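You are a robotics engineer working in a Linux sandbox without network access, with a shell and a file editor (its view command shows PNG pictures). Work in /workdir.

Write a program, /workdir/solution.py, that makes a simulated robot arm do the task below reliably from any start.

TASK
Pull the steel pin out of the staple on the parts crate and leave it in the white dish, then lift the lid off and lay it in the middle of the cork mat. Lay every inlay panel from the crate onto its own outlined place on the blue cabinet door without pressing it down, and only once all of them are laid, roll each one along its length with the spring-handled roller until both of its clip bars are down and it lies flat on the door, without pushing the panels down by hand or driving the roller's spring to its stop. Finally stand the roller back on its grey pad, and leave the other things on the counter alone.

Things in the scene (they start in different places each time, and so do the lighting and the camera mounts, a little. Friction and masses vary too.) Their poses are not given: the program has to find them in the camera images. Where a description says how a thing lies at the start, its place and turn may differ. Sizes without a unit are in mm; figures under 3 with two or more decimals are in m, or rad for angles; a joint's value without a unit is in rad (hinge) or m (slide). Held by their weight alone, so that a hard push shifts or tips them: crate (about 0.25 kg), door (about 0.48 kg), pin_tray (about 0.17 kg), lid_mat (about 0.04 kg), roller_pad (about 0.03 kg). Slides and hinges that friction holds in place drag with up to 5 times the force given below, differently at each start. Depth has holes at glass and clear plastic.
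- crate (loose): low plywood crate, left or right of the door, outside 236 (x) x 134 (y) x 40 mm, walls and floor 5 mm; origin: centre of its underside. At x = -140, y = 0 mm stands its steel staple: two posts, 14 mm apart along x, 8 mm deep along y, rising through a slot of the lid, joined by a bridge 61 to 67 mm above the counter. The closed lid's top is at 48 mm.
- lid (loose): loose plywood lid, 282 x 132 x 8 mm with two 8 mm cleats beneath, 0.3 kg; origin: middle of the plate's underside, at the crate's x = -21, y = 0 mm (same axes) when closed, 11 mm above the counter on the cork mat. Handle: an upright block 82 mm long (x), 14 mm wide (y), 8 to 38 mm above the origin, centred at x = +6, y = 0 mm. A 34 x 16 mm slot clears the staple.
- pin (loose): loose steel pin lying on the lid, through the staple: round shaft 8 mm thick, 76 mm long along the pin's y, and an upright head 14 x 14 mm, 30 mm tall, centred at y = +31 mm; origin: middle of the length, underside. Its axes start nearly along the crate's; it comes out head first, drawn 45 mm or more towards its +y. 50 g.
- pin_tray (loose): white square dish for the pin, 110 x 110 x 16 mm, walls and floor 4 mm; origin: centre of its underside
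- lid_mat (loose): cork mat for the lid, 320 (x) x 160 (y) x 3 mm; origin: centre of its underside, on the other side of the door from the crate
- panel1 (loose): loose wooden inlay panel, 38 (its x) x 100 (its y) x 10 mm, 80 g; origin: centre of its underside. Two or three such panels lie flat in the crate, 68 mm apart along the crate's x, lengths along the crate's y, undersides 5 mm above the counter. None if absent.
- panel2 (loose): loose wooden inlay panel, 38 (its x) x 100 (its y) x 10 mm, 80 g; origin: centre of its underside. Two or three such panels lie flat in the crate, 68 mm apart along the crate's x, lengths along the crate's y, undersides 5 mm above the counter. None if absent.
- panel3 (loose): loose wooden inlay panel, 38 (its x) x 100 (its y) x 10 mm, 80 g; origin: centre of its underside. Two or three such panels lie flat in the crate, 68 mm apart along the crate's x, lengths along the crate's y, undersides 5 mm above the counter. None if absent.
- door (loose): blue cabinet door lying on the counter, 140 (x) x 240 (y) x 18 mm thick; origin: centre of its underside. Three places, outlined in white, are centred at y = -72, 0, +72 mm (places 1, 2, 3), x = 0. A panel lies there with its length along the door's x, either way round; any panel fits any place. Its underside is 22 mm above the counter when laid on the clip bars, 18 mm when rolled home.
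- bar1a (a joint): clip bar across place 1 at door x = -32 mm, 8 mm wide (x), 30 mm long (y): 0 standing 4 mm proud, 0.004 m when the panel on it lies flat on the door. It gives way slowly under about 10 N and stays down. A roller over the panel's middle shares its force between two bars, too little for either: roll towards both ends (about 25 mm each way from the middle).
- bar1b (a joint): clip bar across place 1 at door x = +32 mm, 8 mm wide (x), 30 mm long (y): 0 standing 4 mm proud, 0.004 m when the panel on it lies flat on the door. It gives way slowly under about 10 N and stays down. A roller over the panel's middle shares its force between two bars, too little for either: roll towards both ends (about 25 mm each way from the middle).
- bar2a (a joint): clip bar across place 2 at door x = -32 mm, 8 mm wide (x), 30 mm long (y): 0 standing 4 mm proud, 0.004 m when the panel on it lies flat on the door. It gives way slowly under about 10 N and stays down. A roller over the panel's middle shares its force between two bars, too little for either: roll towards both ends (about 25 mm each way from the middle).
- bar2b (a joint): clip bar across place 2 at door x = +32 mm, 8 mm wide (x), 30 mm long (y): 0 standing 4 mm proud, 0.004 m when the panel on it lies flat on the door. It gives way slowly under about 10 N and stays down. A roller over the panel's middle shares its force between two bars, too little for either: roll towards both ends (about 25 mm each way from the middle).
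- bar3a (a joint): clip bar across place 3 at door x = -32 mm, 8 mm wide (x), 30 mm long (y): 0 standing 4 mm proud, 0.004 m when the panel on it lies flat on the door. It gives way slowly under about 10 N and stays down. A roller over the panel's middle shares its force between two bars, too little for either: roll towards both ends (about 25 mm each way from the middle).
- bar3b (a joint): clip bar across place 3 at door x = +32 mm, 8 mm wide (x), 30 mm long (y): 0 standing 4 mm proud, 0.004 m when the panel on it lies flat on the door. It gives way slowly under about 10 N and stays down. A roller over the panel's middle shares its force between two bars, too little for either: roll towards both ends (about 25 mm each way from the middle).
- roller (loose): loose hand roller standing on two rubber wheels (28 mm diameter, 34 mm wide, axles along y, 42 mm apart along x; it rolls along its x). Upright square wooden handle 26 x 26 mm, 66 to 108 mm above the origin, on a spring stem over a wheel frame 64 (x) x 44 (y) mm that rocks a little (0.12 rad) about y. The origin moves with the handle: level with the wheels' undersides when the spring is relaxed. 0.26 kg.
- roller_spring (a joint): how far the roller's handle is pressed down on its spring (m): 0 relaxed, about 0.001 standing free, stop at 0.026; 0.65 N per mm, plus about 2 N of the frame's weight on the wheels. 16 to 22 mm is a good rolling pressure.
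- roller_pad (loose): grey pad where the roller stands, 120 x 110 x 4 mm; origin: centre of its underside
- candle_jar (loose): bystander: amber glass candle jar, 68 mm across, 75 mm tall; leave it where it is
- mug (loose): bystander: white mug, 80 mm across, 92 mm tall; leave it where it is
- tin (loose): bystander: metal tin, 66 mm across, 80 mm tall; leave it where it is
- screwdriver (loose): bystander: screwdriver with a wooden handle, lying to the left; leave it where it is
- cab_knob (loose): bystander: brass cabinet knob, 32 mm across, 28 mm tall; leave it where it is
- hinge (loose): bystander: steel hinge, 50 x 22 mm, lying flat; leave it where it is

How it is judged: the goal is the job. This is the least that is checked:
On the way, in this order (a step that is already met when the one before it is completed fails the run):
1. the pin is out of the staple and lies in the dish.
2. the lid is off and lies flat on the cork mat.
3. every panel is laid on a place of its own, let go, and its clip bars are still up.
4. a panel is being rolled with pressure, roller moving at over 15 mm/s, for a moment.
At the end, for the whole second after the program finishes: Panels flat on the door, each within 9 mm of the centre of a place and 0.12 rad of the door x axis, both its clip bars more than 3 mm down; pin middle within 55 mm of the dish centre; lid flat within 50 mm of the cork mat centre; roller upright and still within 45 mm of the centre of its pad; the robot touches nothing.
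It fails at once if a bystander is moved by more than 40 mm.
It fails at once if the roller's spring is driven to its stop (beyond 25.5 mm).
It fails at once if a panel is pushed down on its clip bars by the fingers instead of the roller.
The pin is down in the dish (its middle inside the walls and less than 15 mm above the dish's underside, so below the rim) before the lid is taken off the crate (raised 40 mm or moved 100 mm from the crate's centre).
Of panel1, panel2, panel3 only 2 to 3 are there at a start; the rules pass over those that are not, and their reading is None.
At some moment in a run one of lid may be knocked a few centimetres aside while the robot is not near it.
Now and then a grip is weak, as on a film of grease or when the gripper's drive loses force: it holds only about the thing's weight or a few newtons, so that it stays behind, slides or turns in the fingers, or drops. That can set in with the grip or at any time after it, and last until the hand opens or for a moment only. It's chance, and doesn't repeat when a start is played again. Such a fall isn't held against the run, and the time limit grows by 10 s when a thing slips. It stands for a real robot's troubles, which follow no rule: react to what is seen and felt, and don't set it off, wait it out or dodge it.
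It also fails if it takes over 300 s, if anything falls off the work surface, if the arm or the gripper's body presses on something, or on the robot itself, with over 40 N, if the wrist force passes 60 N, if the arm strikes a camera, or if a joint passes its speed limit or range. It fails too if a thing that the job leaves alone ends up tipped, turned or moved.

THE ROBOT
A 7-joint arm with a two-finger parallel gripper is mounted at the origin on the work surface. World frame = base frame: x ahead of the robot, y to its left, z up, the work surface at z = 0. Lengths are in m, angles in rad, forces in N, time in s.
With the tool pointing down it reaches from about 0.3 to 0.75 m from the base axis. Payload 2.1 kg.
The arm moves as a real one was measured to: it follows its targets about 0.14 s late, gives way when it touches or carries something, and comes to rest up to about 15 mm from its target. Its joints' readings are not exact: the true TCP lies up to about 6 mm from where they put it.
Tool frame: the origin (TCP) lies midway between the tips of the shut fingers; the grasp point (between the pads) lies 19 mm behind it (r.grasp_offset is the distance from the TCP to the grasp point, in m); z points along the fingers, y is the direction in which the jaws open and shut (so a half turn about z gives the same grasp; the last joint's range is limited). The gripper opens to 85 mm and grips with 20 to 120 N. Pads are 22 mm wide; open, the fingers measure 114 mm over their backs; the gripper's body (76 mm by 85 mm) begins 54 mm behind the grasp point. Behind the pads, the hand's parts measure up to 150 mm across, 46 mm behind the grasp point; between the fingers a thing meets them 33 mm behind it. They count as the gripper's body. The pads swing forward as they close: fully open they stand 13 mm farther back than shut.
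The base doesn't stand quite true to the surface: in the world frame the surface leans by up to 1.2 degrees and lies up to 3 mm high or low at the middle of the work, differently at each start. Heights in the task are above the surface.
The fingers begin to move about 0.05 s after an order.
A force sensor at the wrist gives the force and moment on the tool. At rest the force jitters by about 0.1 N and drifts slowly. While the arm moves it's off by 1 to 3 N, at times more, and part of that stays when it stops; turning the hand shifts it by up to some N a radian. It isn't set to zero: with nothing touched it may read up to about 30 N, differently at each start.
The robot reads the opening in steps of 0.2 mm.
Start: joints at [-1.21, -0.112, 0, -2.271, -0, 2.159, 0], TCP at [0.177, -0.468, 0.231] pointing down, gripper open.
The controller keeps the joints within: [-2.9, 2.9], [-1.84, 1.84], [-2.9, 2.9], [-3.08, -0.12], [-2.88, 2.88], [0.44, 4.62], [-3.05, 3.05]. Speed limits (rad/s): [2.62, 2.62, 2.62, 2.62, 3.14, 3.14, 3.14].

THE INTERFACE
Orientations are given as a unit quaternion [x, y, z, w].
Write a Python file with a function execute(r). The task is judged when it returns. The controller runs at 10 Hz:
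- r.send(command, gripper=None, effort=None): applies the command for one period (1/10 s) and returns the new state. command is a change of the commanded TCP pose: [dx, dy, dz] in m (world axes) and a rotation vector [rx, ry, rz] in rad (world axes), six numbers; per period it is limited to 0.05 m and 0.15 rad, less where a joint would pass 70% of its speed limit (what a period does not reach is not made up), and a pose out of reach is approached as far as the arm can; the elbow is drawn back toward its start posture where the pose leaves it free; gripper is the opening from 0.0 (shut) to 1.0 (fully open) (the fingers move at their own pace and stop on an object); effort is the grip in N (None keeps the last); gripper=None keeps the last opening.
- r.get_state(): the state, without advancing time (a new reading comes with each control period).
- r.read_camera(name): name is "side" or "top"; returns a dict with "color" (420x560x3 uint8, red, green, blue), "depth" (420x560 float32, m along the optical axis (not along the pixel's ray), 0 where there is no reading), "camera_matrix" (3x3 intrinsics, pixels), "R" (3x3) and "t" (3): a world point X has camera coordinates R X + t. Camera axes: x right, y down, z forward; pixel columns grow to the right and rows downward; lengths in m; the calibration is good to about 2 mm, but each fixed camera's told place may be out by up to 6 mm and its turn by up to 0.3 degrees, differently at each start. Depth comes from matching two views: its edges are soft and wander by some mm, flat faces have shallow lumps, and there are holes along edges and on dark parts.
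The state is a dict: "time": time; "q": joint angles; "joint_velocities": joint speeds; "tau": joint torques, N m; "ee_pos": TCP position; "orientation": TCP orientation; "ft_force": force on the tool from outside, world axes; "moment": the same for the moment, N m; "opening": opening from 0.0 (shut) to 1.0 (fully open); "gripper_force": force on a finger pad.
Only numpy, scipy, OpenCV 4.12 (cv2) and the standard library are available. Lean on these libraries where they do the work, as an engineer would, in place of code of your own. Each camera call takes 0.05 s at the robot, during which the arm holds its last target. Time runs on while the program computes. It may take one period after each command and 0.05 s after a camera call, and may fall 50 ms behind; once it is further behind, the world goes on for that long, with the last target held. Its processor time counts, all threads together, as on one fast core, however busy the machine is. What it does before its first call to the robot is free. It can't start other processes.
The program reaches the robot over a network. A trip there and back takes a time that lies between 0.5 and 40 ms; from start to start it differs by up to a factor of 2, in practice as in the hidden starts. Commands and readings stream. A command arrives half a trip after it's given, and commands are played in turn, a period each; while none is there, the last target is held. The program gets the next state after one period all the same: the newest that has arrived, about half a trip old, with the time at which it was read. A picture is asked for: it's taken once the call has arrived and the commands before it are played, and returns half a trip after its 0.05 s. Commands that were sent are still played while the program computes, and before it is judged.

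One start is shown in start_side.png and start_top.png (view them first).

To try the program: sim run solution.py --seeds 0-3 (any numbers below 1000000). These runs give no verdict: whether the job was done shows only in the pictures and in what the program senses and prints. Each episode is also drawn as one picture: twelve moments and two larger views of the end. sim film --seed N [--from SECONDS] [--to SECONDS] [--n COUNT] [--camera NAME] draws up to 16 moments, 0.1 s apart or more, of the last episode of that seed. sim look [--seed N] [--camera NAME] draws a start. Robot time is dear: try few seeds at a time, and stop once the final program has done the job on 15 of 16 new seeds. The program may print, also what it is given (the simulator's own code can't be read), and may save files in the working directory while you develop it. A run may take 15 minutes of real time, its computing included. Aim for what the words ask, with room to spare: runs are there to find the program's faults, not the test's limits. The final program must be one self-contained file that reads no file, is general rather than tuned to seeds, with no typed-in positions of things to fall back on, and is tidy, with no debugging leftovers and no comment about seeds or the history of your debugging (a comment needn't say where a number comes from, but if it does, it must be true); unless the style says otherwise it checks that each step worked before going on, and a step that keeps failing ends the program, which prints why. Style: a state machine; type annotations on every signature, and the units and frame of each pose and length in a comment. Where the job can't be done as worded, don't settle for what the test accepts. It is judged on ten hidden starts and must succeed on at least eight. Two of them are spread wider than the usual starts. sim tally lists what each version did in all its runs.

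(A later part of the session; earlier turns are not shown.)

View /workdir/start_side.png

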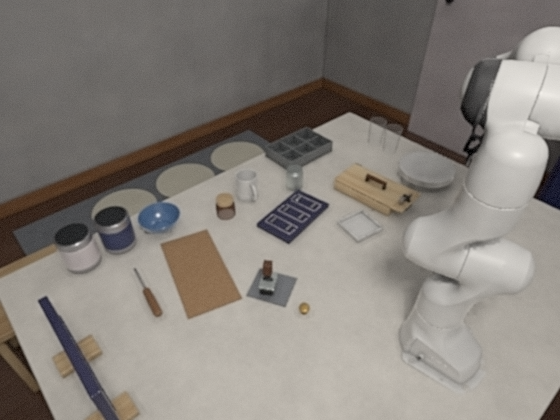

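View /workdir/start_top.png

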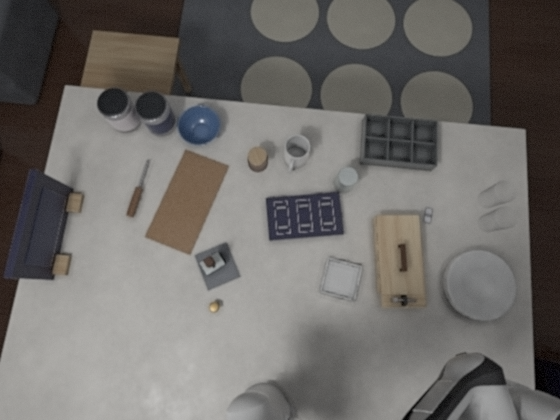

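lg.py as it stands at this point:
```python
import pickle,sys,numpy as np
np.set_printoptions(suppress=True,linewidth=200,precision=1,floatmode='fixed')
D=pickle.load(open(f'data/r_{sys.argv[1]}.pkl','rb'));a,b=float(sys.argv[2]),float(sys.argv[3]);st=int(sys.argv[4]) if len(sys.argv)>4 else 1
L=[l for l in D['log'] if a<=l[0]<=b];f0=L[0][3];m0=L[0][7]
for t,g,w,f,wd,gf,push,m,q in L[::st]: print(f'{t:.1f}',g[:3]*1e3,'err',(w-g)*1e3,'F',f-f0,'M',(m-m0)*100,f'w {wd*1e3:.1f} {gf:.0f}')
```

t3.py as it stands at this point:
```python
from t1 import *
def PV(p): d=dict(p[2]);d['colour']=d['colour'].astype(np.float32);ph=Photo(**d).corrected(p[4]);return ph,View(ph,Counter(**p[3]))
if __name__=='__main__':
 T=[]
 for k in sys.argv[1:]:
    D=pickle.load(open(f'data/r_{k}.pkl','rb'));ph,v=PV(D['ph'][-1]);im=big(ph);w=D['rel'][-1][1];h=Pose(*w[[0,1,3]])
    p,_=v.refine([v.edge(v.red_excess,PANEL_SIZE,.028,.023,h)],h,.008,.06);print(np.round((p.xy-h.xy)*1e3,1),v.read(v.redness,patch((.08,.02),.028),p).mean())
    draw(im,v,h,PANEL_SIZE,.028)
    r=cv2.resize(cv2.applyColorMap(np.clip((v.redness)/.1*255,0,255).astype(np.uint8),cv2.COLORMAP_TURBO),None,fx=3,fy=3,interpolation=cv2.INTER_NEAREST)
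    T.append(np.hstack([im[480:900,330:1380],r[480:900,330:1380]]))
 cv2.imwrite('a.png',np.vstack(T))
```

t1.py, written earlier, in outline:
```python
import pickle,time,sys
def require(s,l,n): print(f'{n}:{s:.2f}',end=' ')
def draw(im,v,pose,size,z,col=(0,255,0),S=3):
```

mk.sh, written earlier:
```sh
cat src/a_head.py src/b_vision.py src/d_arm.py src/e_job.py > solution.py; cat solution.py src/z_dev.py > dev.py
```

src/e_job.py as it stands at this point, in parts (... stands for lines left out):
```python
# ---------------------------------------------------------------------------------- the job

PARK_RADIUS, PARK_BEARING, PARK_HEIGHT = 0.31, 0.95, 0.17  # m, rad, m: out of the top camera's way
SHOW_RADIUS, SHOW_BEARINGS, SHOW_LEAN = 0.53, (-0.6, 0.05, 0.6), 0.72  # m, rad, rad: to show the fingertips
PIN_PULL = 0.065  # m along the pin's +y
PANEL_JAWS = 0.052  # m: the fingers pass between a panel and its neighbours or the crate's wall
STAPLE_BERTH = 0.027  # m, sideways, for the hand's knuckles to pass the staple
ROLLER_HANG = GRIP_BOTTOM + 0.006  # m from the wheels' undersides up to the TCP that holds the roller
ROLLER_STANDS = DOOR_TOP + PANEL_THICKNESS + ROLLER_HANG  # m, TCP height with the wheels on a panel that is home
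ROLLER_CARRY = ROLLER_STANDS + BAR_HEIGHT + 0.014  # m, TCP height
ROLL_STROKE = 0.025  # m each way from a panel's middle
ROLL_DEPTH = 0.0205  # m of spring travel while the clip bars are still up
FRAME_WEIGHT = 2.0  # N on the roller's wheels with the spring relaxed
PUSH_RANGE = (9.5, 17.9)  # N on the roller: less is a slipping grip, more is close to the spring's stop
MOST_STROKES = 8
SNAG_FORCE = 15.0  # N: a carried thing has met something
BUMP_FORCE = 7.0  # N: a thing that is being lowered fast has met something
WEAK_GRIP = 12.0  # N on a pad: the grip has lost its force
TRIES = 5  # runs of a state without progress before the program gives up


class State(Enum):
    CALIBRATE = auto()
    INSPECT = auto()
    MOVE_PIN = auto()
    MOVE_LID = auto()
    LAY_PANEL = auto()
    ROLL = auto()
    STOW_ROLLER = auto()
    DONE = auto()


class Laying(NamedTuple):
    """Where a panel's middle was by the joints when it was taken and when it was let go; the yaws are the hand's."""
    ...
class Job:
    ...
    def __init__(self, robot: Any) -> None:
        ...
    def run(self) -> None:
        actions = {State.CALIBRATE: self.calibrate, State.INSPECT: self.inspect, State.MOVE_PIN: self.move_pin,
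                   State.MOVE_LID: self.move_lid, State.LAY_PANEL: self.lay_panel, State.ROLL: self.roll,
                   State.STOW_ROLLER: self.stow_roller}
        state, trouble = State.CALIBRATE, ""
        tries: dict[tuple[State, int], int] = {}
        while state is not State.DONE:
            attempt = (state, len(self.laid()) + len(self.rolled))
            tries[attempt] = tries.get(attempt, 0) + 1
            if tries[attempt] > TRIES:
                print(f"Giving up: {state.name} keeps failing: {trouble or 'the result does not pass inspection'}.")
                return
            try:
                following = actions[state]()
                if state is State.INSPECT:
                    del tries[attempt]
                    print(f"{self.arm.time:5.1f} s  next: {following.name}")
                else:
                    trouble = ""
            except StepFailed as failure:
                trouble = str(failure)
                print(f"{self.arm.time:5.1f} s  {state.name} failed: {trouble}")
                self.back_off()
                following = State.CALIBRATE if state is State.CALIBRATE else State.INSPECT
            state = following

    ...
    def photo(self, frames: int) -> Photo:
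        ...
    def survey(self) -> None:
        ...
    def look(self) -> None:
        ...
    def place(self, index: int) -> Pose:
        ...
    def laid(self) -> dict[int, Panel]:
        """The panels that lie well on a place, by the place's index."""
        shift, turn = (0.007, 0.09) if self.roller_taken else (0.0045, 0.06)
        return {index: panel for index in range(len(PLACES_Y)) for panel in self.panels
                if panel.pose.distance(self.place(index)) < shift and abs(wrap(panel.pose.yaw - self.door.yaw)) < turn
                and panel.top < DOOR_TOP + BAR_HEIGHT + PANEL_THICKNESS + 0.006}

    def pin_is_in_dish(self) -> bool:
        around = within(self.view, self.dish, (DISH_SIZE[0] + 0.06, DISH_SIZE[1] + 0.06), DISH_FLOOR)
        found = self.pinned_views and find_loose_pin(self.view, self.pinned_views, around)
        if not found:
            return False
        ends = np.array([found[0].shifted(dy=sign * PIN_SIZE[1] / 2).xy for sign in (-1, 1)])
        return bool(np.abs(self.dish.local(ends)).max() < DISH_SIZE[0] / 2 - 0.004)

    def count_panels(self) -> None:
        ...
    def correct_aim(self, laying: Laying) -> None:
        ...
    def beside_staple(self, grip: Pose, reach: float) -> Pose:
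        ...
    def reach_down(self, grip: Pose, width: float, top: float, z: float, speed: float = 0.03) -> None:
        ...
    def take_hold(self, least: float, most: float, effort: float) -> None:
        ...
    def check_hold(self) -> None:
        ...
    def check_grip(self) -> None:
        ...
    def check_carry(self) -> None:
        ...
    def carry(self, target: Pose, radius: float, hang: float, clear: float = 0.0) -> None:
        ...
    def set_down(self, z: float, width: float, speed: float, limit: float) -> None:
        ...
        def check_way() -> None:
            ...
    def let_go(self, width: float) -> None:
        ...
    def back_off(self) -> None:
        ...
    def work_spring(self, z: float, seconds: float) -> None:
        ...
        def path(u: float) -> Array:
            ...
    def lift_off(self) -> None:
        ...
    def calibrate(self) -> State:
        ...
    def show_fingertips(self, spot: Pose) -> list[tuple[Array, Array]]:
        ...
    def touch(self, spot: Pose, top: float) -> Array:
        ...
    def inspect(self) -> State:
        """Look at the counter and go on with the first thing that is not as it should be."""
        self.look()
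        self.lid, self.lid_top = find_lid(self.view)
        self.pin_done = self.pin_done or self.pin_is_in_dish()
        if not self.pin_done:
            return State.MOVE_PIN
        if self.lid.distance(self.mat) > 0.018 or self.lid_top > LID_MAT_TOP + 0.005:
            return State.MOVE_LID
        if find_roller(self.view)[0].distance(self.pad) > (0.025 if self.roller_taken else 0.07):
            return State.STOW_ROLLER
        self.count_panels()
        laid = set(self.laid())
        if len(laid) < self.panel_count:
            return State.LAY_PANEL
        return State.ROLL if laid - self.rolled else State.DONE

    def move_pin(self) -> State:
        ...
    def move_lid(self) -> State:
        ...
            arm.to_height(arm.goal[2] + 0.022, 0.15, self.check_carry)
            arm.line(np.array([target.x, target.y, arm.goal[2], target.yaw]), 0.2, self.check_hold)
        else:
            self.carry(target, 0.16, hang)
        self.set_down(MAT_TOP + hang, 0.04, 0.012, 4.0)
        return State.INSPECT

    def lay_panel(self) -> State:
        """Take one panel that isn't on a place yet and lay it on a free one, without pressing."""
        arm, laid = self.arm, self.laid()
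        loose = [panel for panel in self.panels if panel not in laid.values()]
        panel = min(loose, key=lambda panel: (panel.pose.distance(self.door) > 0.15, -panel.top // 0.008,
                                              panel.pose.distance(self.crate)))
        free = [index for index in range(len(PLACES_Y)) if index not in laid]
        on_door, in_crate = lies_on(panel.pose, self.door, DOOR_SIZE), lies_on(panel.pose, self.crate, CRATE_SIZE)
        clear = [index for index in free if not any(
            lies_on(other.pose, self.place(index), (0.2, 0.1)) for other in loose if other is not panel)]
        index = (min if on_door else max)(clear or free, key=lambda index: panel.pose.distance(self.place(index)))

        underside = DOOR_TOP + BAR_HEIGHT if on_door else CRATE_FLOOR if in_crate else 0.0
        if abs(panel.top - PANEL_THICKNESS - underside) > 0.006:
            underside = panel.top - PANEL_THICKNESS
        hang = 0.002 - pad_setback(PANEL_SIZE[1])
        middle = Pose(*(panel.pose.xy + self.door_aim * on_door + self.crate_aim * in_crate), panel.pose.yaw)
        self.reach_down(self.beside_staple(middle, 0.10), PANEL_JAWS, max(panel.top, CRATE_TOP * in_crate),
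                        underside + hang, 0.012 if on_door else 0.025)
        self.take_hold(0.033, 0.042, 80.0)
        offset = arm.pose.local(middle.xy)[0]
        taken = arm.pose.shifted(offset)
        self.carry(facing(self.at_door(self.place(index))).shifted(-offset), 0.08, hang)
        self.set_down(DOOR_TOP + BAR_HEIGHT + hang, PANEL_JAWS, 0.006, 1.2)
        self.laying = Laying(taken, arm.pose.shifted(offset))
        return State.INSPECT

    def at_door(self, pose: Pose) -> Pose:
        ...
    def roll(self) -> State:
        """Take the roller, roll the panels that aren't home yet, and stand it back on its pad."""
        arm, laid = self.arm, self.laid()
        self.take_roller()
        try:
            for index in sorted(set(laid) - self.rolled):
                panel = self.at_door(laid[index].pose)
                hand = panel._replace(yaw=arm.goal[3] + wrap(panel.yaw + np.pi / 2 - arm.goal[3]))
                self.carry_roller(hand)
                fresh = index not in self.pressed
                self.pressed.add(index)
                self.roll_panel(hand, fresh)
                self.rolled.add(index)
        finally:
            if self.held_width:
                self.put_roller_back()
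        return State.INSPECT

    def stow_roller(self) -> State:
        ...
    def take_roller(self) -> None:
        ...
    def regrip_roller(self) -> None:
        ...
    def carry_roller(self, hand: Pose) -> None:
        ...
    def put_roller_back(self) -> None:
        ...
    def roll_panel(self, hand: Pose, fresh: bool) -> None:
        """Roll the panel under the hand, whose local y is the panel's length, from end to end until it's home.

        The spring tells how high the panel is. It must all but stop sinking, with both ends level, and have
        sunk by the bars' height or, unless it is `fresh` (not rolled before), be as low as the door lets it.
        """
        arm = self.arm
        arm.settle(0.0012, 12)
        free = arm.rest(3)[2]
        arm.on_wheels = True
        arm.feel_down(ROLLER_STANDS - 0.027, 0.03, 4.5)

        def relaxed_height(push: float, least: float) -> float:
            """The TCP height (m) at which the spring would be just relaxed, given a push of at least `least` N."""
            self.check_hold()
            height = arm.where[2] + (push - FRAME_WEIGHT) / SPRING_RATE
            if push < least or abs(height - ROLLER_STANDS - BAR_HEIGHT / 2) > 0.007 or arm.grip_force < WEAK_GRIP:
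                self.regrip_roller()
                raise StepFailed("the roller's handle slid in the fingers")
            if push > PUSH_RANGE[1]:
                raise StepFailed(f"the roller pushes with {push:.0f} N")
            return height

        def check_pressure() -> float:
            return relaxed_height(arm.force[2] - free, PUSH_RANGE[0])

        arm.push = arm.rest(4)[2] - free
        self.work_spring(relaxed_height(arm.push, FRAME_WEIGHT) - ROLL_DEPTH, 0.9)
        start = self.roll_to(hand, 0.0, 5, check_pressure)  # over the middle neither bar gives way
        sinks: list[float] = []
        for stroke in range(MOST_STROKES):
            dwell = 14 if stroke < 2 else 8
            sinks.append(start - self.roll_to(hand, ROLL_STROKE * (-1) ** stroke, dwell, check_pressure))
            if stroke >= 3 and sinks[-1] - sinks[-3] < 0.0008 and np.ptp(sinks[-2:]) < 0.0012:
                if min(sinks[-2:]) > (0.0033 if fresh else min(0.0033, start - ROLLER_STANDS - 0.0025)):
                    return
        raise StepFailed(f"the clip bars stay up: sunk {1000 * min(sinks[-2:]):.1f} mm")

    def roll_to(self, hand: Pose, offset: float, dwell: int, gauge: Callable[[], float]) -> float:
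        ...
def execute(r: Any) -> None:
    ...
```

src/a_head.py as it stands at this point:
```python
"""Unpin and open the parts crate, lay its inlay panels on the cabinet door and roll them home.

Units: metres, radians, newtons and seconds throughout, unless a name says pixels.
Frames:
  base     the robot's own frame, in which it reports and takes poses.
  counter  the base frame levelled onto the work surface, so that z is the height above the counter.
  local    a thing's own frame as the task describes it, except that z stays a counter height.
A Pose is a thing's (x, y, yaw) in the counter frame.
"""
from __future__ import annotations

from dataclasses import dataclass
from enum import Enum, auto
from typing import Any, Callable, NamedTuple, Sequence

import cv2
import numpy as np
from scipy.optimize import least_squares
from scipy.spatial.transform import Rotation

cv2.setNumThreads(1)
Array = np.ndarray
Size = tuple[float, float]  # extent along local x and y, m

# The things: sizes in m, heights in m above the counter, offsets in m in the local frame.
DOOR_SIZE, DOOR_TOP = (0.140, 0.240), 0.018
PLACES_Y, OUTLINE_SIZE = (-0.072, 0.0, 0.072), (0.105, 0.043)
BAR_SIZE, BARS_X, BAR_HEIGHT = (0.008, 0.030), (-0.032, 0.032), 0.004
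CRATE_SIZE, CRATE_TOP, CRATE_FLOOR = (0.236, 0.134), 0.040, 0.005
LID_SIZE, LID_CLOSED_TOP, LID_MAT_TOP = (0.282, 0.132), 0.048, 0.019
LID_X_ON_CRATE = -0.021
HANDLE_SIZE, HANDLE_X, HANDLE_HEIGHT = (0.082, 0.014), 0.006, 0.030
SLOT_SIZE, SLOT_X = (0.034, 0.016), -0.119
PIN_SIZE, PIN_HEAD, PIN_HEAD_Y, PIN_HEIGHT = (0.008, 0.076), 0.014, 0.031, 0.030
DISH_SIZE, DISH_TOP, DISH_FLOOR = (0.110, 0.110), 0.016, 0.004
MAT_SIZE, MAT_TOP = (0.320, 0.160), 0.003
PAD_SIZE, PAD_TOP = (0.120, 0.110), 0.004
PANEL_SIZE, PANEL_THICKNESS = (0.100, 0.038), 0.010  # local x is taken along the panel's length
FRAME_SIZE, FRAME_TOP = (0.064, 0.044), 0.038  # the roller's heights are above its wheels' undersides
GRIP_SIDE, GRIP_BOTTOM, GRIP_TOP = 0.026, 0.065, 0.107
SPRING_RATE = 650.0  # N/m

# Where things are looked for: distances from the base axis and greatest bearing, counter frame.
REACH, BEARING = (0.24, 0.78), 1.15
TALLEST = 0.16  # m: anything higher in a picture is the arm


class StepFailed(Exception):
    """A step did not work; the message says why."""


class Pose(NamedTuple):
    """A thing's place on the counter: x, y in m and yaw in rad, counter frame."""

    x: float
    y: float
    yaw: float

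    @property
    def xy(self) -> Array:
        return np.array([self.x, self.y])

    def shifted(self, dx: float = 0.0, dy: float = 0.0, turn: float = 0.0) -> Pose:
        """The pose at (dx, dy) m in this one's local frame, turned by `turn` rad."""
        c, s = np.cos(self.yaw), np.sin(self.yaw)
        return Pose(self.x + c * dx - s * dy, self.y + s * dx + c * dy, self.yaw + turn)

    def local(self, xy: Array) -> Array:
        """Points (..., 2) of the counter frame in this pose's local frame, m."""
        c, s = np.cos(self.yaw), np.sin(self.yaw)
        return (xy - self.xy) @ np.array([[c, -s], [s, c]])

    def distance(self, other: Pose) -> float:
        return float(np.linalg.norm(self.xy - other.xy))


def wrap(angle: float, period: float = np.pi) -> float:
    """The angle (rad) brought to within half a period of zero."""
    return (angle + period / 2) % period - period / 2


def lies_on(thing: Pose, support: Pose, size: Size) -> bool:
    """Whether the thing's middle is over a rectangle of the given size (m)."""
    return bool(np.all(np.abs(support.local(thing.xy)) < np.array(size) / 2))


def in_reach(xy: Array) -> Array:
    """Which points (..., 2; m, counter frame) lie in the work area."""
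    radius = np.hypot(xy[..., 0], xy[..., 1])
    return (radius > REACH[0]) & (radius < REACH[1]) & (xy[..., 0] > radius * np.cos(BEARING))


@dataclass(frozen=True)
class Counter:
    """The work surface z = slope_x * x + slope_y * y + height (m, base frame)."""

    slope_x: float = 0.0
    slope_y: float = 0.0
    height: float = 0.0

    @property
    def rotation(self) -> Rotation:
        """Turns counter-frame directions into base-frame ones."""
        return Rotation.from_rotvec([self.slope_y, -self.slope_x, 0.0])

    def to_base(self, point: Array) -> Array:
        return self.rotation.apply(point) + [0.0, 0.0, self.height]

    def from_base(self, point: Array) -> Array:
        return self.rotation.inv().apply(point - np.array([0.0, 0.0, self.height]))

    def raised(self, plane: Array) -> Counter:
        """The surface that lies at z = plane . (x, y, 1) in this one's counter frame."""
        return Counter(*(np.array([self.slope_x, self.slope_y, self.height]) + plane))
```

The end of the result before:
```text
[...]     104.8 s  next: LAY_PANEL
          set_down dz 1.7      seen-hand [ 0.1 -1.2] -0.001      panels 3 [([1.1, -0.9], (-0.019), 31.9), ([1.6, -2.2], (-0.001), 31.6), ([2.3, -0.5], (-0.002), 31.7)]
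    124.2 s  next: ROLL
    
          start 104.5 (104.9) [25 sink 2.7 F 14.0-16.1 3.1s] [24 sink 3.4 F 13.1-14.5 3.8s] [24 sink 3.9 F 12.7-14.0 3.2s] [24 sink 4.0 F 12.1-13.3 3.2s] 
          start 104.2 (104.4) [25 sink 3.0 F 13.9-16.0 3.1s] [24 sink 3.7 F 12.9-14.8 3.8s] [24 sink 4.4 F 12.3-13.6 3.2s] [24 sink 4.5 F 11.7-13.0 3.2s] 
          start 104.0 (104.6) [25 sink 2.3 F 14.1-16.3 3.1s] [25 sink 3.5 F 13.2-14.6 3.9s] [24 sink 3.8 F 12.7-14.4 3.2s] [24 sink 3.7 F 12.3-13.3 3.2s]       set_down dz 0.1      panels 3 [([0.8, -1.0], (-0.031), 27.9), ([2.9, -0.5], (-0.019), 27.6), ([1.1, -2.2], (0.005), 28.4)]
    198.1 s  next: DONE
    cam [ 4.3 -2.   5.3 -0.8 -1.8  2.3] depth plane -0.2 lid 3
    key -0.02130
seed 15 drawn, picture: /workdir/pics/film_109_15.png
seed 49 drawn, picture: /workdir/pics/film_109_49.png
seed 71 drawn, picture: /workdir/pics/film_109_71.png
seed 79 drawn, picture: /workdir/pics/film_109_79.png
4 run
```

```bash
cd /workdir && python3 lg.py 0.01969 106 109 2 | cut -c1-130; cat > t21.py <<'E'
from t3 import *
import t1
t1.require=lambda *a:None
D=pickle.load(open(f'data/r_{sys.argv[1]}.pkl','rb'));last=D['ph'][-1];T=[]
Q=[(p[0],)+PV((p[0],p[1],p[2],last[3],last[4])) for p in D['ph'] if p[1]>=3];first=Q[0][2]
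crate=find_lid(Q[1][2])[0].shifted(.021);sh=None
for t,ph,v in Q[3:8]:
    lid,top=find_lid(v);crate=track_crate(v,crate);sh=sh or wood_shades(v,crate);P=find_panels(v,first,crate,sh,within(v,lid,(.29,.142),top));im=big(ph,6)
    draw(im,v,crate,CRATE_SIZE,.04,S=6);draw(im,v,crate.shifted(-.14),(.026,.008),.067,S=6)
    for p in P: draw(im,v,p.pose,PANEL_SIZE,p.top,(0,0,255),6);print(round(t),np.round(crate.local(p.pose.xy)*1e3,1),round(wrap(p.pose.yaw-crate.yaw),2),round(p.top*1e3))
    L=[l for l in D['log'] if t<l[0]<t+7];l=min(L,key=lambda l:l[2][2]);h=Pose(*l[2][[0,1,3]]);print(' hand',np.round(crate.local(h.xy)*1e3,1),l[2][2]);draw(im,v,h,(.022,.07),.04,(255,0,0),6)
    u,w=(v.pixels(np.r_[crate.xy,.02])*6).astype(int);T.append(im[w-330:w+400,u-200:u+200])
cv2.imwrite('a.png',np.hstack(T))
E
python3 t21.py 0.01969; sim film --seed 15 --from 107 --to 108.6 --n 4 --camera side
```

View /workdir/a.png

```text
106.0 [562.0 256.8  85.2] err [ -0.4  -0.9  26.0 -12.0] F [0.0 0.0 0.0] M [0.0 0.0 0.0] w 52.1 0
106.2 [562.0 256.8  60.4] err [-1.4 -0.7 19.2 -8.9] F [ 0.8  0.2 -0.1] M [1.4 2.1 0.7] w 52.1 0
106.4 [562.0 256.8  50.0] err [-1.7 -0.8  5.7 -8.6] F [-0.7  0.7 -1.3] M [-0.3  0.6 -0.1] w 52.1 0
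106.6 [562.0 256.8  50.0] err [-2.6 -1.7 -2.7 -8.2] F [-0.4  0.7 -0.7] M [0.2 2.3 1.4] w 52.1 0
106.8 [562.0 256.8  50.0] err [ 1.0 -0.9  0.3 -6.1] F [ 0.3  1.2 -0.4] M [ 2.6 -1.2  1.1] w 52.1 0
107.0 [562.0 256.8  50.0] err [ 2.2 -0.9  1.1 -3.6] F [ 0.0  0.8 -0.6] M [ 1.9 -0.2  0.6] w 52.1 0
107.2 [562.0 256.8  50.0] err [ 2.0 -0.7  0.7 -1.4] F [ 0.0  0.9 -0.4] M [1.7 1.4 2.0] w 52.1 0
107.4 [562.0 256.8  50.0] err [ 1.9 -0.3 -0.0 -1.4] F [-0.2  0.9 -0.5] M [1.9 2.6 1.3] w 52.1 0
107.6 [562.0 256.8  45.0] err [ 1.3 -0.9  4.3 -4.7] F [-0.0  0.9 -0.1] M [2.8 0.9 0.9] w 52.1 0
107.8 [562.0 256.8  40.0] err [ 0.5 -2.9  6.5 -6.2] F [-0.1  0.7 -0.3] M [ 0.1  0.6 -0.2] w 52.1 0
108.0 [562.0 256.8  35.0] err [-1.3 -1.5  5.5 -0.8] F [ 0.5  1.5 -0.1] M [2.4 0.4 0.1] w 52.1 0
108.2 [562.0 256.8  30.0] err [-2.6 -0.6  3.8  3.3] F [-0.0  1.0 -0.8] M [4.5 1.3 1.2] w 52.1 0
108.4 [562.0 256.8  25.0] err [-2.0 -0.6  4.4 -3.4] F [-2.9  0.7  5.5] M [-4.4 59.1 -0.4] w 52.1 3
108.6 [562.0 256.8  29.4] err [-1.5 -0.3  0.3 -4.8] F [-1.6  0.9  1.1] M [ 1.6 33.5 -0.6] w 52.1 1
108.8 [562.0 256.8  39.9] err [-0.9 -0.2 -9.7 -5.4] F [-0.7  0.6 -0.8] M [ 5.0 25.7  1.7] w 52.1 0
67 [79.  -2.6] 1.56 12
67 [ 9.1 -2.6] -1.54 15
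67 [-63.1  -2.2] 1.55 15
 hand [ 8.5 -3.3] 0.011899734553476097
84 [79.  -2.2] 1.56 13
84 [-63.1  -2.5] 1.56 16
84 [ 161.8 -347.5] 0.08 28
 hand [-64.2  26.2] 0.011778663478507803
102 [79.  -2.3] 1.55 12
102 [ 154.  -275.1] 0.09 32
102 [ 161.7 -347.5] 0.09 29
 hand [77.  -0.1] 0.02938815536796388
112 [78.8 -3. ] 1.56 12
112 [ 149.6 -276.7] 0.08 31
112 [ 156.8 -349. ] 0.08 29
 hand [76.8 -0.4] 0.029359083618944536
120 [78.6 -2.9] 1.54 12
120 [ 149.4 -276.9] 0.08 32
120 [ 156.6 -349.1] 0.08 29
 hand [76.5  0.3] 0.028075352746216354
picture: /workdir/pics/part_1_15.png
```

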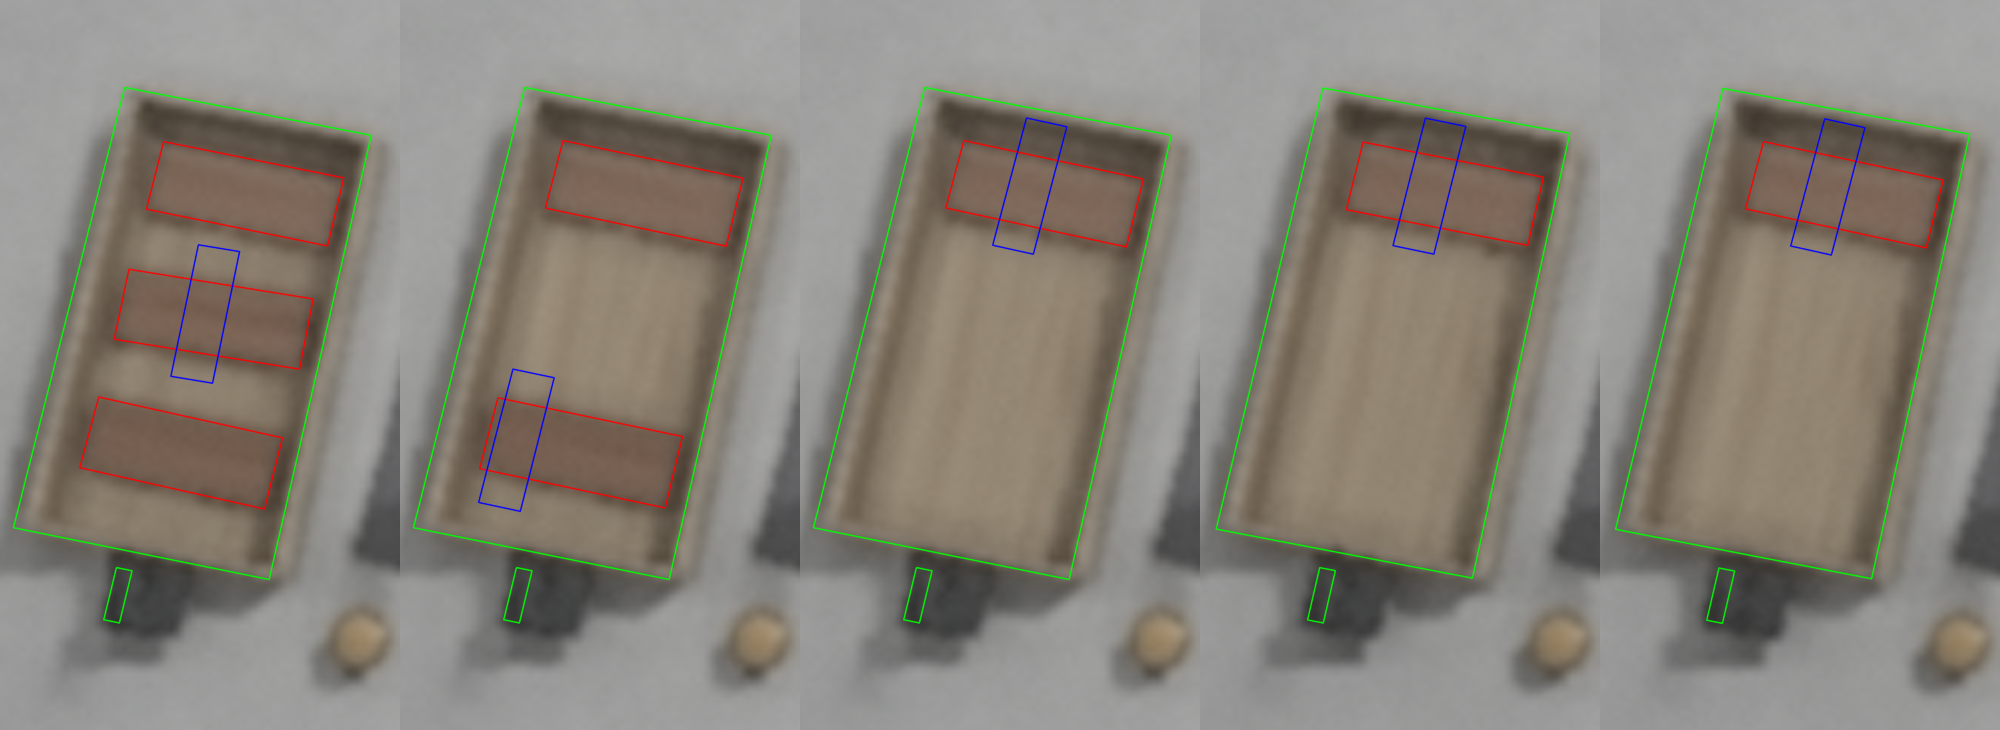

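```bash
cd /workdir && cat > t22.py <<'E'
from t3 import *
import t1,glob
t1.require=lambda *a:None
for f in sorted(glob.glob('data/r_*.pkl')):
    D=pickle.load(open(f,'rb'));last=D['ph'][-1]
    Q=[(p[0],PV((p[0],p[1],p[2],last[3],last[4]))[1]) for p in [p for p in D['ph'] if p[1]>=3][:7]];first=Q[0][1]
    c0=crate=find_lid(first)[0].shifted(.021)
    for t,v in Q:
        lid,top=find_lid(v)
        if lid.distance(crate)<.3: continue
        crate=track_crate(v,track_crate(v,crate));P=find_panels(v,first,crate,wood_shades(v,crate),within(v,lid,(.29,.142),top))
        X=sorted(round(crate.local(p.pose.xy)[0]*1e3) for p in P)
        H=[l for a,l in zip(D['log'],D['log'][1:]) if l[0]>t and a[4]>.0515>l[4] and l[2][2]<.008]
        print(f[7:-4],'moved',np.round(c0.local(crate.xy)*1e3),X,'hands',[round(crate.local(l[2][:2])[0]*1e3) for l in H]);break
E
python3 t22.py
```

```text
-0.00548 moved [  2. -14.] [-67, 3, 66] hands [3, 67, -67]
-0.00658 moved [2. 8.] [-74, -6] hands [-5, -72]
-0.01063 moved [-3. 14.] [-1, 70] hands []
-0.01477 moved [ 6. 16.] [-72, -2, 64] hands [-2, 63, -72]
-0.01877 moved [7. 9.] [-73, -7, 61] hands [-6, 62, -71]
-0.02130 moved [-1. -2.] [-67, -4, 69] hands [-4, -67, 69]
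-0.02195 moved [4. 2.] [-72, -1, 68] hands [-1, 69, -73]
-0.02935 moved [1. 2.] [2, 67] hands [2, 67]
-0.03568 moved [-1. -2.] [-69, -4, 69] hands [-2, -66, 67]
-0.03817 moved [ 2. -1.] [-73, -4, 66] hands [-3, 66, -71]
0.00315 moved [4. 6.] [-68, 0, 68] hands [-68, 1, 69, -31, -29]
0.01606 moved [-4. -4.] [-67, 3, 71] hands [4, 71, -66]
0.01706 moved [1. 3.] [-70, -5, 65] hands [-70, -4, 66]
0.01969 moved [-16.  -2.] [-63, 9, 79] hands [9, -63]
0.02167 moved [  5. -13.] [-1, 68] hands [0, 69]
0.02319 moved [-4. -8.] [-68, -1] hands [0, -67]
0.03319 moved [1. 5.] [-66, -2, 67] hands [-1, -65, 67]
0.03651 moved [-2. -9.] [-69, 0] hands [1, -69]
0.04059 moved [-6. -7.] [-67, 0, 71] hands [72, 0, -67, -67]
0.06549 moved [10.  1.] [-69, -2] hands [-1, -69]
0.06712 moved [11. -5.] [-73, 66] hands [66, -72]
```

```bash
cd /workdir && python3 - <<'E'
def rep(a,b):
    global s
    assert s.count(a)==1,(s.count(a),a)
    s=s.replace(a,b)
s=open('src/e_job.py').read()
rep('''STAPLE_BERTH =''','''FINGER_THICKNESS = 0.015  # m
STAPLE_BERTH =''')
rep('''    LAY_PANEL = auto()
''','''    FREE_PANEL = auto()
    LAY_PANEL = auto()
''')
rep('''State.MOVE_LID: self.move_lid, State.LAY_PANEL: self.lay_panel, State.ROLL: self.roll,
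                   State.STOW_ROLLER: self.stow_roller}''','''State.MOVE_LID: self.move_lid, State.FREE_PANEL: self.free_panel, State.LAY_PANEL: self.lay_panel,
                   State.ROLL: self.roll, State.STOW_ROLLER: self.stow_roller}''')
rep('''            return State.LAY_PANEL
''','''            return State.FREE_PANEL if np.linalg.norm(self.wall_relief(self.loose()[0])) > 0.003 else State.LAY_PANEL
''')
rep('''    def pin_is_in_dish''','''    def loose(self) -> list[Panel]:
        """The panels yet to be laid: those astray on the door first, the topmost first, from the crate's middle out."""
        laid = self.laid().values()
        return sorted((panel for panel in self.panels if panel not in laid), key=lambda panel: (
            panel.pose.distance(self.door) > 0.15, -max(round(panel.top / PANEL_THICKNESS - 0.6), 1),
            panel.pose.distance(self.crate)))

    def wall_relief(self, panel: Panel) -> Array:
        """The shift (m, counter frame) that fingers around a panel in the crate need to clear the walls."""
        if not lies_on(panel.pose, self.crate, CRATE_SIZE):
            return np.zeros(2)
        reach, inside = PANEL_JAWS / 2 + FINGER_THICKNESS, np.array(CRATE_SIZE) / 2 - CRATE_WALL
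        backs = self.crate.local(np.array([panel.pose.shifted(dy=side * reach).xy for side in (-1, 1)]))
        return self.crate.shifted(*np.sum(np.clip(backs, -inside, inside) - backs, axis=0)).xy - self.crate.xy

    def pin_is_in_dish''')
rep('''        arm, laid = self.arm, self.laid()
        loose = [panel for panel in self.panels if panel not in laid.values()]
        panel = min(loose, key=lambda panel: (panel.pose.distance(self.door) > 0.15, -panel.top // 0.008,
                                              panel.pose.distance(self.crate)))
''','''        arm, laid, (panel, *others) = self.arm, self.laid(), self.loose()
''')
rep('''        clear = [index for index in free if not any(
            lies_on(other.pose, self.place(index), (0.2, 0.1)) for other in loose if other is not panel)]
''','''        clear = [index for index in free if not any(lies_on(o.pose, self.place(index), (0.2, 0.1)) for o in others)]
''')
rep('''        middle = Pose(*(panel.pose.xy + self.door_aim * on_door + self.crate_aim * in_crate), panel.pose.yaw)
''','''        aim = self.door_aim * on_door + self.crate_aim * in_crate + self.wall_relief(panel)
        middle = Pose(*(panel.pose.xy + aim), panel.pose.yaw)
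''')
rep('''    def lay_panel(self)''','''    def free_panel(self) -> State:
        """Slide a panel away from the crate's wall with the shut fingertips, to make room for a finger."""
        arm, panel = self.arm, self.loose()[0]
        relief = self.wall_relief(panel)
        slide = relief * (1 + 0.010 / np.linalg.norm(relief))
        arm.jaws = 0.0
        arm.travel(facing(self.beside_staple(panel.pose, 0.08)))
        arm.to_height(CRATE_TOP)
        arm.settle(0.002, 6)
        if not arm.feel_down(panel.top - 0.012, 0.02, 2.5) or arm.goal[2] > panel.top + 0.008:
            raise StepFailed("the fingertips did not come down on the panel")
        arm.push = SLIDE_PUSH
        arm.line(arm.goal + np.r_[slide, 0.0, 0.0], 0.02)
        arm.settle(0.002, 5)
        arm.push = 0.0
        return State.INSPECT

    def lay_panel(self)''')
rep('''ROLLER_HANG =''','''SLIDE_PUSH = 4.0  # N on a panel that is slid along the crate's floor
ROLLER_HANG =''')
rep('''            if stroke >= 3 and''','''            if stroke == 1:  # follow the panel down, so that the push stays above what a bar needs
                self.work_spring(arm.goal[2] - float(np.clip(0.8 * min(sinks), 0.0, 0.0025)), 0.25)
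            if stroke >= 3 and''')
rep("if min(sinks[-2:]) > (0.0033 if fresh else min(0.0033, start - ROLLER_STANDS - 0.0025)):","if min(sinks[-2:]) > (HOME_SINK if fresh else min(HOME_SINK, start - ROLLER_STANDS - 0.0025)):")
rep('''MOST_STROKES''' + ''' = 8
''','''HOME_SINK = 0.0032  # m: the least, by the spring's force, that a panel sinks when its bars go down
MOST_STROKES = 8
''')
open('src/e_job.py','w').write(s)
s=open('src/a_head.py').read()
rep("CRATE_SIZE, CRATE_TOP, CRATE_FLOOR = (0.236, 0.134), 0.040, 0.005","CRATE_SIZE, CRATE_TOP, CRATE_FLOOR, CRATE_WALL = (0.236, 0.134), 0.040, 0.005, 0.005")
open('src/a_head.py','w').write(s)
E
grep -n "def loose" -A7 src/e_job.py
```

```text
126:    def loose(self) -> list[Panel]:
127-        """The panels yet to be laid: those astray on the door first, the topmost first, from the crate's middle out."""
128-        laid = self.laid().values()
129-        return sorted((panel for panel in self.panels if panel not in laid), key=lambda panel: (
130-            panel.pose.distance(self.door) > 0.15, -max(round(panel.top / PANEL_THICKNESS - 0.6), 1),
131-            panel.pose.distance(self.crate)))
132-
133-    def wall_relief(self, panel: Panel) -> Array:
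```

```bash
cd /workdir && python3 - <<'E'
def rep(a,b):
    global s
    assert s.count(a)==1,(s.count(a),a)
    s=s.replace(a,b)
s=open('src/e_job.py').read()
rep("-max(round(panel.top / PANEL_THICKNESS - 0.6), 1)","-round((panel.top - CRATE_FLOOR) / PANEL_THICKNESS)")
rep("arm.travel(facing(self.beside_staple(panel.pose, 0.08)))","arm.travel(facing(panel.pose.shifted(turn=np.pi / 2)))")
open('src/e_job.py','w').write(s)
E
sh mk.sh; sed "s/^DROPS={}/DROPS={'roll':(29,.003)}/" dev.py > devB.py
sim run dev.py --seeds 15,41,58 > A.txt 2>&1; sim run devB.py --seeds 35 > B.txt 2>&1; cat A.txt B.txt
```

```text
seed 15: ran (228.16 s, 0.72 s of it while the program computed)
  peaks (forces smoothed over 0.04 s; joint_speed as a share of its limit): {'wrist_N': 13.92, 'joint_speed': 0.46}
  printed:
    cal [[0.37, -0.27], [0.44, 0.01], [0.44, 0.37]] [[0.01, -0.07], [0.2, -0.03], [-0.19, 0.06]]
     29.6 s  next: MOVE_PIN
          set_down dz 0.2 47.5 s  next: MOVE_LID
          set_down dz 3.2      lid-hand [0.4 1.4] y -0.42      panels 3 []
     66.2 s  next: LAY_PANEL
          set_down dz 1.4      seen-hand [ 3.4 -1.7] -0.008      panels 3 [([4.6, -0.8], (-0.005), 29.0)]
     83.5 s  next: LAY_PANEL
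          set_down dz 0.9      seen-hand [0.6 0. ] 0.008      panels 3 [([1.6, 1.4], (0.006), 27.7)]
     97.5 s  next: LAY_PANEL
          set_down dz 1.3      seen-hand [ 1.7 -1.6] 0.015      panels 3 [([1.5, 1.3], (0.001), 28.4), ([1.8, -0.4], (0.014), 31.3)]
    115.2 s  next: FREE_PANEL
          panels 3 [([1.7, -0.3], (0.018), 31.1), ([1.8, 1.3], (0.011), 28.6)]
    126.4 s  next: LAY_PANEL
    132.8 s  LAY_PANEL failed: the grip is weak
          panels 3 [([1.6, -0.3], (0.018), 31.7), ([2.4, 1.3], (0.009), 27.1)]
    137.1 s  next: LAY_PANEL
          set_down dz 0.9      seen-hand [-0.9 -1.1] -0.004      panels 3 [([1.7, -0.3], (0.017), 31.3), ([2.1, 1.5], (0.009), 27.7), ([-1.1, 1.2], (-0.0), 30.3)]
    153.6 s  next: ROLL
    
          start 104.7 (105.0) [24 sink 2.3 F 14.3-15.9 3.0s] [24 sink 3.5 F 13.2-14.9 3.8s] [24 sink 4.1 F 13.8-15.6 3.2s] [24 sink 3.7 F 13.1-14.8 3.2s] 
          start 104.5 (104.4) [25 sink 3.0 F 14.1-16.3 3.0s] [24 sink 3.6 F 13.3-15.2 3.8s] [24 sink 4.2 F 13.8-16.0 3.2s] [24 sink 3.8 F 13.7-15.1 3.2s] 
          start 104.5 (105.0) [24 sink 2.8 F 13.6-16.3 3.0s] [24 sink 3.4 F 13.1-14.4 3.8s] [24 sink 4.2 F 13.7-15.4 3.2s] [24 sink 3.9 F 13.4-14.5 3.2s]       set_down dz 0.1      panels 3 [([2.2, -0.5], (0.013), 27.2), ([1.8, 1.2], (0.006), 24.8), ([-1.8, 0.9], (0.002), 27.2)]
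    226.5 s  next: DONE
    cam [ 2.5 -2.3  6.3 -0.2 -1.2  1.6] depth plane 9.7 lid 3
    key 0.01969
seed 41: ran (155.65 s, 0.35 s of it while the program computed)
  peaks (forces smoothed over 0.04 s; joint_speed as a share of its limit): {'wrist_N': 13.79, 'joint_speed': 0.51}
  printed:
    cal [[0.35, -0.28], [0.62, 0.06], [0.48, 0.29]] [[0.14, -0.25], [0.16, 0.22], [-0.27, -0.03]]
     29.0 s  next: MOVE_PIN
          set_down dz -0.1 44.3 s  next: MOVE_LID
          set_down dz 1.8      lid-hand [0.1 1.1] y -0.35      panels 2 []
     61.8 s  next: LAY_PANEL
          set_down dz 0.7      seen-hand [ 1.3 -0.4] 0.017      panels 2 [([1.7, 0.6], (0.018), 32.6)]
     79.8 s  next: LAY_PANEL
          set_down dz 1.6      seen-hand [-1.4 -1.6] -0.002      panels 2 [([0.1, -0.2], (0.001), 31.2), ([2.0, 0.5], (0.012), 32.7)]
     98.3 s  next: ROLL
    
          start 103.9 (104.7) [25 sink 2.0 F 14.2-16.2 3.0s] [24 sink 3.6 F 13.1-15.2 3.8s] [24 sink 3.8 F 13.3-14.7 3.1s] [24 sink 3.9 F 13.1-14.4 3.2s] 
          start 103.9 (104.0) [24 sink 3.1 F 14.0-16.4 3.0s] [24 sink 4.0 F 13.2-14.8 3.8s] [24 sink 4.2 F 13.7-15.5 3.2s] [24 sink 4.3 F 13.4-15.1 3.2s]       set_down dz 0.7      panels 2 [([0.4, -1.0], (0.002), 27.0), ([2.3, -0.1], (0.022), 28.5)]
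    154.0 s  next: DONE
    cam [ 6.1 -3.   5.4 -1.1 -2.   2.7] depth plane 7.7 lid 2
    key 0.01329
seed 58: ran (156.5 s, 0.34 s of it while the program computed)
  peaks (forces smoothed over 0.04 s; joint_speed as a share of its limit): {'wrist_N': 12.92, 'joint_speed': 0.48}
  printed:
    cal [[0.32, -0.3], [0.53, 0.07], [0.42, 0.23]] [[0.2, 0.07], [-0.11, -0.04], [-0.13, -0.07]]
     28.4 s  next: MOVE_PIN
          set_down dz 0.5 49.1 s  next: MOVE_LID
          set_down dz 3.6      lid-hand [-2.6 -1.9] y 0.4      panels 2 []
     68.6 s  next: LAY_PANEL
          set_down dz 2.4      seen-hand [-0.2  0.8] 0.013      panels 2 [([1.9, -0.5], (0.008), 31.1)]
     86.2 s  next: LAY_PANEL
          set_down dz 3.9      seen-hand [0.9 1.8] 0.007      panels 2 [([2.2, -0.9], (0.005), 30.7), ([2.1, -0.4], (0.006), 30.5)]
    102.3 s  next: ROLL
    
          start 103.5 (103.9) [25 sink 2.7 F 13.6-15.5 2.8s] [25 sink 3.8 F 13.0-14.7 3.7s] [24 sink 4.1 F 13.7-15.5 3.2s] [24 sink 4.1 F 13.5-14.9 3.2s] 
          start 103.7 (104.4) [24 sink 2.8 F 13.6-15.6 2.8s] [24 sink 3.7 F 12.7-14.9 3.8s] [24 sink 3.8 F 13.8-15.2 3.2s] [24 sink 3.9 F 13.6-15.1 3.2s]       set_down dz 0.1      panels 2 [([2.1, -1.3], (0.004), 27.2), ([2.4, -0.9], (0.008), 27.1)]
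    154.9 s  next: DONE
    cam [ 0.6  2.8 10.8  0.8 -0.4  0.3] depth plane 3.3 lid 1
    key -0.06684
seed 15 drawn, picture: /workdir/pics/film_112_15.png
seed 41 drawn, picture: /workdir/pics/film_112_41.png
seed 58 drawn, picture: /workdir/pics/film_112_58.png
3 run
seed 35: ran (184.9 s, 0.44 s of it while the program computed)
  peaks (forces smoothed over 0.04 s; joint_speed as a share of its limit): {'wrist_N': 13.24, 'joint_speed': 0.44}
  printed:
    cal [[0.44, -0.31], [0.47, -0.01], [0.43, 0.33]] [[-0.23, -0.13], [0.53, 0.01], [-0.28, 0.08]]
     28.6 s  next: MOVE_PIN
          set_down dz -0.3 47.0 s  next: MOVE_LID
          set_down dz 1.3      lid-hand [-4.6 -0.9] y 0.35      panels 2 []
     65.7 s  next: LAY_PANEL
          set_down dz 1.9      seen-hand [0.  0.5] 0.009      panels 2 [([2.5, 0.2], (0.007), 32.1)]
     82.8 s  next: LAY_PANEL
          set_down dz 1.8      seen-hand [-0.8  0.5] -0.005      panels 2 [([2.8, 0.0], (0.004), 32.3), ([2.1, -0.6], (-0.012), 30.3)]
     99.7 s  next: ROLL
       DROP roll [0.645 0.071 0.118 1.407]
          set_down dz 1.2119.3 s  ROLL failed: the roller's handle slid in the fingers
          panels 2 [([3.2, 0.4], (0.002), 32.0), ([3.3, -3.2], (-0.007), 32.0)]
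    123.4 s  next: ROLL
    
          start 103.5 (104.2) [25 sink 2.6 F 13.6-15.5 2.8s] [25 sink 3.2 F 13.1-14.5 3.7s] [24 sink 3.7 F 13.4-14.7 3.2s] [24 sink 4.1 F 13.4-14.9 3.2s] [24 sink 4.0 F 12.7-14.2 3.2s] 
          start 103.8 (104.1) [25 sink 2.8 F 13.5-15.9 2.8s] [25 sink 3.6 F 13.3-14.9 3.8s] [24 sink 4.1 F 13.8-15.1 3.2s] [24 sink 4.4 F 13.8-15.2 3.2s] [24 sink 4.2 F 13.0-14.5 3.2s]       set_down dz 0.0      panels 2 [([2.6, -2.7], (-0.008), 27.3), ([3.6, 0.8], (0.003), 28.5)]
    183.3 s  next: DONE
    cam [ 2.4 -1.5  2.8  1.1 -1.   2. ] depth plane -0.6 lid 6
    key 0.02537
seed 35 drawn, picture: /workdir/pics/film_113_35.png
1 run
```

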